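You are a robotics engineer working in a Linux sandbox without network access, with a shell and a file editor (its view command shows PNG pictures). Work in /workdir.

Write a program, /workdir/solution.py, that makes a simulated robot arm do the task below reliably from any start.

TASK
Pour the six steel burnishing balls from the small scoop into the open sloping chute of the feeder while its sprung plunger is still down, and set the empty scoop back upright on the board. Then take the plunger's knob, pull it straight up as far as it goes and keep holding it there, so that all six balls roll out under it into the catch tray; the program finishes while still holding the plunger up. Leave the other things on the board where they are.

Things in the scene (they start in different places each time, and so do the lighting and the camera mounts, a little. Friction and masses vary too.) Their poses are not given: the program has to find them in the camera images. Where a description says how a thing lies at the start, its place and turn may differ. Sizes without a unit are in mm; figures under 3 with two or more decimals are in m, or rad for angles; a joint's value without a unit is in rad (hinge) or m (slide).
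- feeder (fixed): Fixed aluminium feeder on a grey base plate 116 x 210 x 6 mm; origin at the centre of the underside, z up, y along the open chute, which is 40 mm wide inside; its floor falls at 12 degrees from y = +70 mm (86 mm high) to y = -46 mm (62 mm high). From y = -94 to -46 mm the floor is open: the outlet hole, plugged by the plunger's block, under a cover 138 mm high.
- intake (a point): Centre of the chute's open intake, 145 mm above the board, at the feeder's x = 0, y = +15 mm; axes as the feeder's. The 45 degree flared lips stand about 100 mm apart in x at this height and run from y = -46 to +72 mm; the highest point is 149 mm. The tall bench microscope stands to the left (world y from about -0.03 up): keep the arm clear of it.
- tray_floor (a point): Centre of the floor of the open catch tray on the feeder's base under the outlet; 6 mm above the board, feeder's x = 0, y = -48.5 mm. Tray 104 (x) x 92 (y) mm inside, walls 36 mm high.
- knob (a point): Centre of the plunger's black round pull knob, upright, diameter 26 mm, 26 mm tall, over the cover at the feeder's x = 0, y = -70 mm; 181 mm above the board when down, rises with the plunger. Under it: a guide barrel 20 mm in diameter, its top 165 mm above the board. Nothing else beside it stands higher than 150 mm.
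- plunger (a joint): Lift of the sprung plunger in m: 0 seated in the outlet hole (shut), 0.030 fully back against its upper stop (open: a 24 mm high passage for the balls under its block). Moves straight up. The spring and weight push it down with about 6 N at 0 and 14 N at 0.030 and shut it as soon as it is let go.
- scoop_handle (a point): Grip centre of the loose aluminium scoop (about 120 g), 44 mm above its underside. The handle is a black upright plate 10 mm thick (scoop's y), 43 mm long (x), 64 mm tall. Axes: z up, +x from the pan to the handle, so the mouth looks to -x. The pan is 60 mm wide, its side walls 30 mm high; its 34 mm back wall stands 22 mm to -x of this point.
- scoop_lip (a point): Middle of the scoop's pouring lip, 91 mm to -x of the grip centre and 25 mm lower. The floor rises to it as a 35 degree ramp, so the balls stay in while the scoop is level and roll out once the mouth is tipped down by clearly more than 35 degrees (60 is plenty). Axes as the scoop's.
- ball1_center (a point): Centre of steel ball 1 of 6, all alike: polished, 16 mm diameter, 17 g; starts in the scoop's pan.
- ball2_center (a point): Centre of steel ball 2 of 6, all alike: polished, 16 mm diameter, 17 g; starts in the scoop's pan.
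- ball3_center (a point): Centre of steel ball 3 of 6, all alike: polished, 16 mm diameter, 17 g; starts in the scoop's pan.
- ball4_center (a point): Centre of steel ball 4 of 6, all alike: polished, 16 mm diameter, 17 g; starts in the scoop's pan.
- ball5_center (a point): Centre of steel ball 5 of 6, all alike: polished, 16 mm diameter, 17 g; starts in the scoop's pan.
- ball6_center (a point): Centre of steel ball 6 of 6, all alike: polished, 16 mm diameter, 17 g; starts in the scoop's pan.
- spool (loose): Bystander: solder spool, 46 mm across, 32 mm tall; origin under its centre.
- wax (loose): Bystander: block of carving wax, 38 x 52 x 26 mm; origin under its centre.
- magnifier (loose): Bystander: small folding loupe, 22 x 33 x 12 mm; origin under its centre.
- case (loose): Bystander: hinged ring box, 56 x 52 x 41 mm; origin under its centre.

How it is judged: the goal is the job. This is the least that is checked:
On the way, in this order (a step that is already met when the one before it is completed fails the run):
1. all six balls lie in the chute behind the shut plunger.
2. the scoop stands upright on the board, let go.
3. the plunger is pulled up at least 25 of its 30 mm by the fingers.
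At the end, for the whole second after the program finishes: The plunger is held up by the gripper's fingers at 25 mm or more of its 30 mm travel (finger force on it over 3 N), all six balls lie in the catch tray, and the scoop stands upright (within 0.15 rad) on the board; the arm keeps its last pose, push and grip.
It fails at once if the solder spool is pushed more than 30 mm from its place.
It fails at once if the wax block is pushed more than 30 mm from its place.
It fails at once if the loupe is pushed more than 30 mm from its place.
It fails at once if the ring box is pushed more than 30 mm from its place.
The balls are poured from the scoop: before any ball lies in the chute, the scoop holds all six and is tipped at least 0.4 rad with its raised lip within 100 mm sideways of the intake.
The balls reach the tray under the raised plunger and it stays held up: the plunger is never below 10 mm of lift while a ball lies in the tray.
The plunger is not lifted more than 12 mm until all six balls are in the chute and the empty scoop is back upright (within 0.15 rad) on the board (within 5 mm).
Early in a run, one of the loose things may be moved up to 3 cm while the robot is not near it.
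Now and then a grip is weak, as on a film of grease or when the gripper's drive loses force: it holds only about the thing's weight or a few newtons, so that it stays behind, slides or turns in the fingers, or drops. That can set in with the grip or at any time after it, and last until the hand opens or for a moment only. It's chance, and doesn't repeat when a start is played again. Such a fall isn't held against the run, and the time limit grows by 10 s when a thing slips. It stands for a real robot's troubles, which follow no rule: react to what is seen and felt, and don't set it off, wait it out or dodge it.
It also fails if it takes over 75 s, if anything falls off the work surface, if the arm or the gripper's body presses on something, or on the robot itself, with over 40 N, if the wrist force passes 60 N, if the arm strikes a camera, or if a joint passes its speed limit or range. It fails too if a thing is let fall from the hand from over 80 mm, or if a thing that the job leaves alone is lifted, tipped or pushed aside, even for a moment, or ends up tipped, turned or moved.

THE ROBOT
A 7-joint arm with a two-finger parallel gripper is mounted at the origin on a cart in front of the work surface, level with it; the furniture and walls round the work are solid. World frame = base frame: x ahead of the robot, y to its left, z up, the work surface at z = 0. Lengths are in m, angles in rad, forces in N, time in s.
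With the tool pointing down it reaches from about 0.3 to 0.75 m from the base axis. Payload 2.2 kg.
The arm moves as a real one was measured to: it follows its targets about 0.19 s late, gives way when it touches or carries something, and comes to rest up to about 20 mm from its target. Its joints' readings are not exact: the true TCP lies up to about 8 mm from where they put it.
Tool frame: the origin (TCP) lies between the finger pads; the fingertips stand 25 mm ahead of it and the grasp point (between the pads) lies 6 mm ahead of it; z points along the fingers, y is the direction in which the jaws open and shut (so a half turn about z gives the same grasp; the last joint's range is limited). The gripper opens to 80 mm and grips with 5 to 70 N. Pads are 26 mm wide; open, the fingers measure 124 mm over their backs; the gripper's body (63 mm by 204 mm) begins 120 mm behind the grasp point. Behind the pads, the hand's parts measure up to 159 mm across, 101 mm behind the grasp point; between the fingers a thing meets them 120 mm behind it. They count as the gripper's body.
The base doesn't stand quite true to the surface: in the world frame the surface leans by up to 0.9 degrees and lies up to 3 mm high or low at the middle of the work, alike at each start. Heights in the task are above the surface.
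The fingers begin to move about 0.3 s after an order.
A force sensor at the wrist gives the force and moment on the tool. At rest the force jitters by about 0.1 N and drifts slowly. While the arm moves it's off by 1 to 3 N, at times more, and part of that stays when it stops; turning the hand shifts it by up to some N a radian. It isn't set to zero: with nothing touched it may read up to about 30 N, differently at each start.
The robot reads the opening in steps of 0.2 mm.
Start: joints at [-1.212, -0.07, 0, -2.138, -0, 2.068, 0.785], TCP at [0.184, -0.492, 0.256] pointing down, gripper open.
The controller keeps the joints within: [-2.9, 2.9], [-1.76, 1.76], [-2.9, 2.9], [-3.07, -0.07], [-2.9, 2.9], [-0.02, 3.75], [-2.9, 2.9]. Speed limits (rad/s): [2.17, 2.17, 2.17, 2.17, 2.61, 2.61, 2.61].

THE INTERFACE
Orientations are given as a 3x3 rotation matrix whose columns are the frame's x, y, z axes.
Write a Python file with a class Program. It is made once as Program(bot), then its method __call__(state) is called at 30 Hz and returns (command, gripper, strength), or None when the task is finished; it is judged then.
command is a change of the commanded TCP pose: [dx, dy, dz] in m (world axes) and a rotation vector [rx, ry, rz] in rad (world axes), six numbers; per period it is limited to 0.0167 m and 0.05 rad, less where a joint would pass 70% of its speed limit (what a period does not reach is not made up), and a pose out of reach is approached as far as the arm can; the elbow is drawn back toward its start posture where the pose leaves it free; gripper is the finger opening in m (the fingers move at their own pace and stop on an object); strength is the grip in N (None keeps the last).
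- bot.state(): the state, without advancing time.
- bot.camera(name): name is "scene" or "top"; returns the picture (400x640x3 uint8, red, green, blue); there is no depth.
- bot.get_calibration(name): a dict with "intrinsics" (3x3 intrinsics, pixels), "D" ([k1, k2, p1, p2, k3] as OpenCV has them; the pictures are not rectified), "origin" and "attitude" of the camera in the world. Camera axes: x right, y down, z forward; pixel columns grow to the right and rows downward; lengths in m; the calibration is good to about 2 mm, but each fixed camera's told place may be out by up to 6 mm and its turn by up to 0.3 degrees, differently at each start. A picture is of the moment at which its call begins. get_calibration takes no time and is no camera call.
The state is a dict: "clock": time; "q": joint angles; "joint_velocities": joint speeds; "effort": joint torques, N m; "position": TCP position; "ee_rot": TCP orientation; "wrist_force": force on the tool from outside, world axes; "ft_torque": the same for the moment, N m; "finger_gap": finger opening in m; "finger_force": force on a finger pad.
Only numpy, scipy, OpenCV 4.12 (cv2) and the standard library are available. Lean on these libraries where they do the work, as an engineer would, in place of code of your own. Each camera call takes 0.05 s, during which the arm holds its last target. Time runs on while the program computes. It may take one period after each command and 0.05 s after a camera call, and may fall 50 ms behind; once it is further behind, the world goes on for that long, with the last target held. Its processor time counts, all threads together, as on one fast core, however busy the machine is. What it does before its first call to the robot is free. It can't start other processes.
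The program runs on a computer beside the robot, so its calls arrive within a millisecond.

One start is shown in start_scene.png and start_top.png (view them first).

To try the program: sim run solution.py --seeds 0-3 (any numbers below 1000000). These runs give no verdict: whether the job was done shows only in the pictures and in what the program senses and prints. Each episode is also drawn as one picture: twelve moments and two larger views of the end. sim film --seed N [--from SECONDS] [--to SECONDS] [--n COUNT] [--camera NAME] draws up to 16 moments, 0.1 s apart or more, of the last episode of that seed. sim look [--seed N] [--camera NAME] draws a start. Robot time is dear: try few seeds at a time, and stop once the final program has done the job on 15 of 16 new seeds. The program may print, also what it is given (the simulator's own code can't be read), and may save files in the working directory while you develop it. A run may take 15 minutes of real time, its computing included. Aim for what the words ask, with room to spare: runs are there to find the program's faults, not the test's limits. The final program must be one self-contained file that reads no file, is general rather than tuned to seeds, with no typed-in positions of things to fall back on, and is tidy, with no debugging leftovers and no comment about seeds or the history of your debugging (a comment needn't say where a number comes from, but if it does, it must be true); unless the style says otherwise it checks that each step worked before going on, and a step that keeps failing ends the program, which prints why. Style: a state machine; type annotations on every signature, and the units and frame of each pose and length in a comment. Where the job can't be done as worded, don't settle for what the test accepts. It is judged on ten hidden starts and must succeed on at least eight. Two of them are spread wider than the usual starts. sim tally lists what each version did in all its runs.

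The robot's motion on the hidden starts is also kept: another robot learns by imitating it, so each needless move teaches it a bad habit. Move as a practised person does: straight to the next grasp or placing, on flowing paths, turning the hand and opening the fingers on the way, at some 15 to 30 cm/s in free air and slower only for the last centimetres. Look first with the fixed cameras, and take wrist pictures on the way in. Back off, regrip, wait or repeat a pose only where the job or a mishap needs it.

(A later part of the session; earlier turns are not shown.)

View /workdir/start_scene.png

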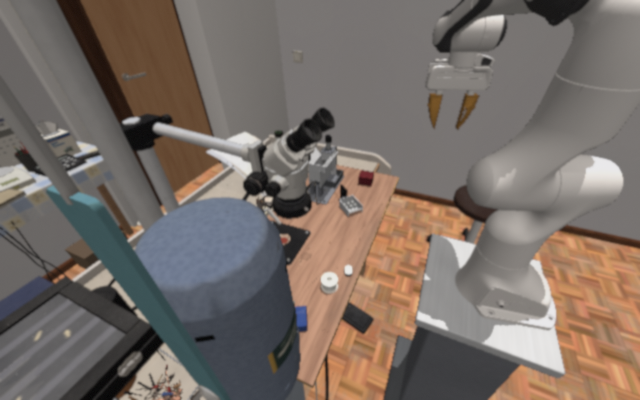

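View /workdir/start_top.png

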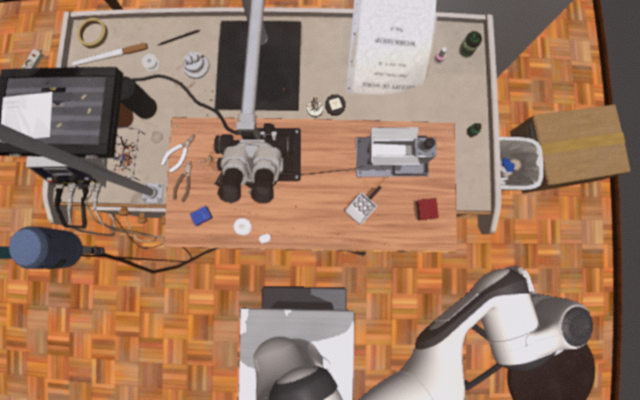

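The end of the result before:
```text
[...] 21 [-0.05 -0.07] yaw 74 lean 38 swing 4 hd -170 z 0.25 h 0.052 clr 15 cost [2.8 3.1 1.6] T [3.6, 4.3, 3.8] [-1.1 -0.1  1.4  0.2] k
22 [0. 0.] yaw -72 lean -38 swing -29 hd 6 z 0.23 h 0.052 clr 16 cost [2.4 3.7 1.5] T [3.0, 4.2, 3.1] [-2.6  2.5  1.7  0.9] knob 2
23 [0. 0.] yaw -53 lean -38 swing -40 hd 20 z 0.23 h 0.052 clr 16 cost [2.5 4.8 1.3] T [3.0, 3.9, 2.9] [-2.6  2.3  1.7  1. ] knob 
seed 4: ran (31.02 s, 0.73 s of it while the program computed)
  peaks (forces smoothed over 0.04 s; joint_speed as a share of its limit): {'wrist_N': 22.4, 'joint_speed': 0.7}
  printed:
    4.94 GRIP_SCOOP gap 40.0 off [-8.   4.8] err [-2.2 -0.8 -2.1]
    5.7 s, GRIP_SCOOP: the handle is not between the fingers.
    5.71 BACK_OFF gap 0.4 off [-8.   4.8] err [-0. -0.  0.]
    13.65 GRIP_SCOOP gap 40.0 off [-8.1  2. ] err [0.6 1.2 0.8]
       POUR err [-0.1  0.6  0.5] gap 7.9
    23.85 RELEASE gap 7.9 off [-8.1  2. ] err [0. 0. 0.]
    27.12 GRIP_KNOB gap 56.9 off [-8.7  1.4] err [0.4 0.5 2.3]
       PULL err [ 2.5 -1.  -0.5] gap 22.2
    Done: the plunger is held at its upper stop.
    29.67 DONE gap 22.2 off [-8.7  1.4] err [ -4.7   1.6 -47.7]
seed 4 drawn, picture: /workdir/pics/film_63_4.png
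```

```bash
cd /workdir && sim run solution.py --seeds 200-203; sim tally | tail -2; sim film --help
```

```text
seed 200: ran (21.54 s, 0.44 s of it while the program computed)
  peaks (forces smoothed over 0.04 s; joint_speed as a share of its limit): {'wrist_N': 23.11, 'joint_speed': 0.55}
  printed:
    Done: the plunger is held at its upper stop.
seed 201: ran (19.07 s, 0.44 s of it while the program computed)
  peaks (forces smoothed over 0.04 s; joint_speed as a share of its limit): {'wrist_N': 21.99, 'joint_speed': 0.65}
  printed:
    Done: the plunger is held at its upper stop.
seed 202: ran (22.26 s, 0.44 s of it while the program computed)
  peaks (forces smoothed over 0.04 s; joint_speed as a share of its limit): {'wrist_N': 23.67, 'joint_speed': 0.5}
  printed:
    Done: the plunger is held at its upper stop.
seed 203: ran (28.87 s, 0.43 s of it while the program computed)
  peaks (forces smoothed over 0.04 s; joint_speed as a share of its limit): {'wrist_N': 23.43, 'joint_speed': 0.48}
  printed:
    21.8 s, HOLD: a ball seems to be stuck at the plunger.
    24.5 s, HOLD: a ball seems to be stuck at the plunger.
    Gave up in HOLD: a ball still seems to lie in the chute; the plunger stays held up.
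seed 200 drawn, picture: /workdir/pics/film_67_200.png
seed 201 drawn, picture: /workdir/pics/film_67_201.png
seed 202 drawn, picture: /workdir/pics/film_67_202.png
seed 203 drawn, picture: /workdir/pics/film_67_203.png
4 run
version 17, dbg.py: 1 runs, on seeds 4; peak wrist force 22 N, highest fall 46 mm, largest shift of a thing to be left alone 0 mm
version 18, solution.py as it stands: 4 runs, on seeds 200-203; peak wrist force 24 N, highest fall 58 mm, largest shift of a thing to be left alone 0 mm
usage: sim film [-h] [--seed SEED] [--from START] [--to STOP] [--n N]
                [--camera CAMERA]

options:
  -h, --help       show this help message and exit
  --seed SEED
  --from START
  --to STOP
  --n N
  --camera CAMERA
```

View /workdir/pics/film_67_203.png

```bash
cd /workdir && sim film --seed 203 --from 12 --to 28.8 --n 4 --camera top; python3 -c "
import cv2,glob,os
f=max(glob.glob('pics/*'),key=os.path.getmtime);print(f,cv2.imread(f).shape)"
```

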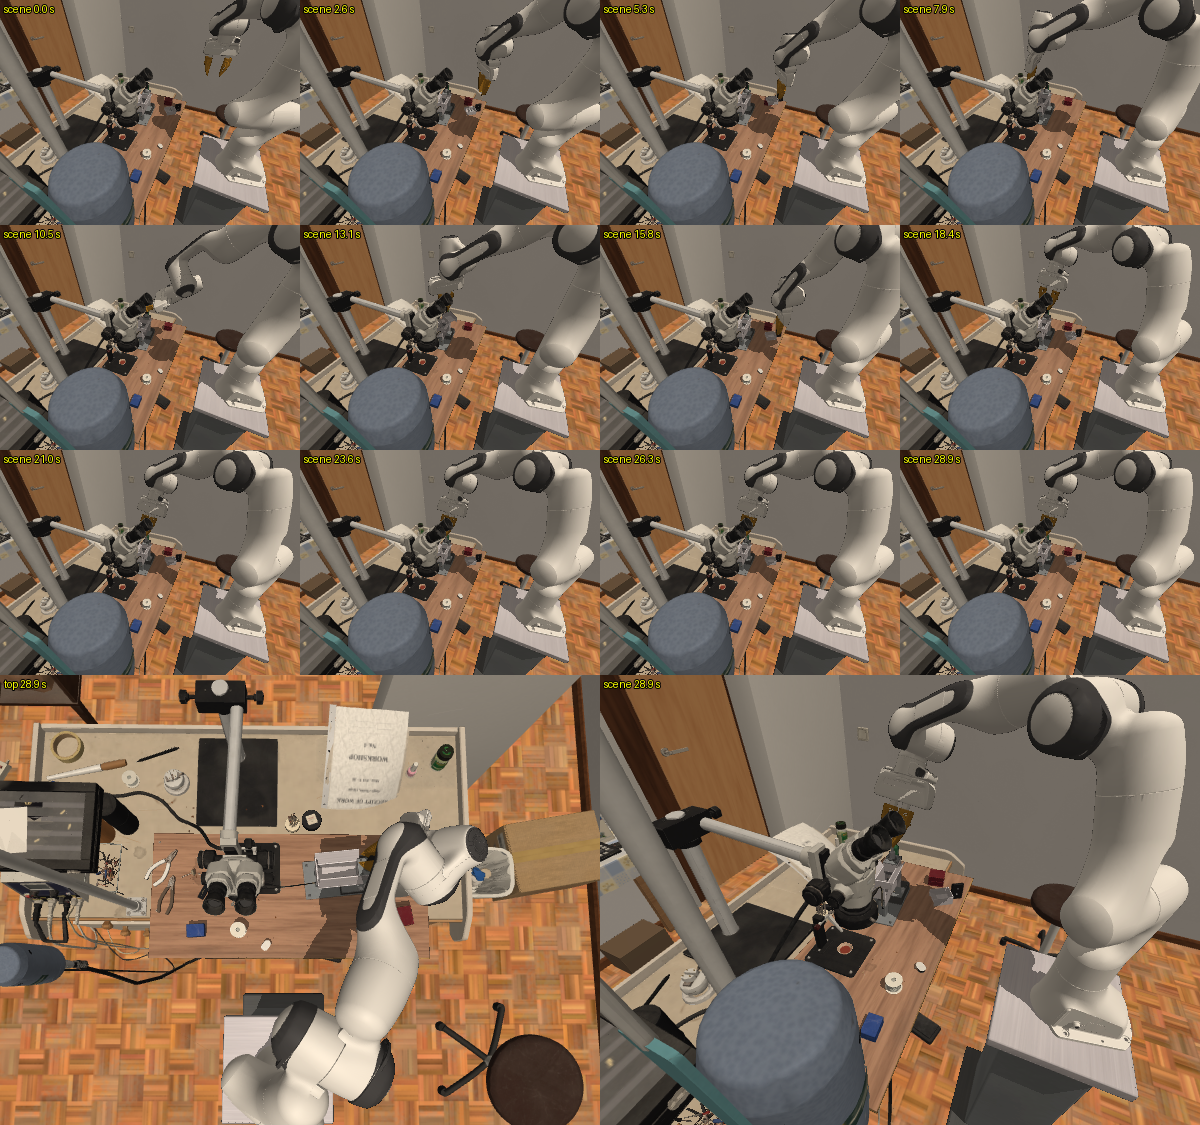

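```text
picture: /workdir/pics/part_31_203.png
pics/part_31_203.png (900, 1200, 3)
```

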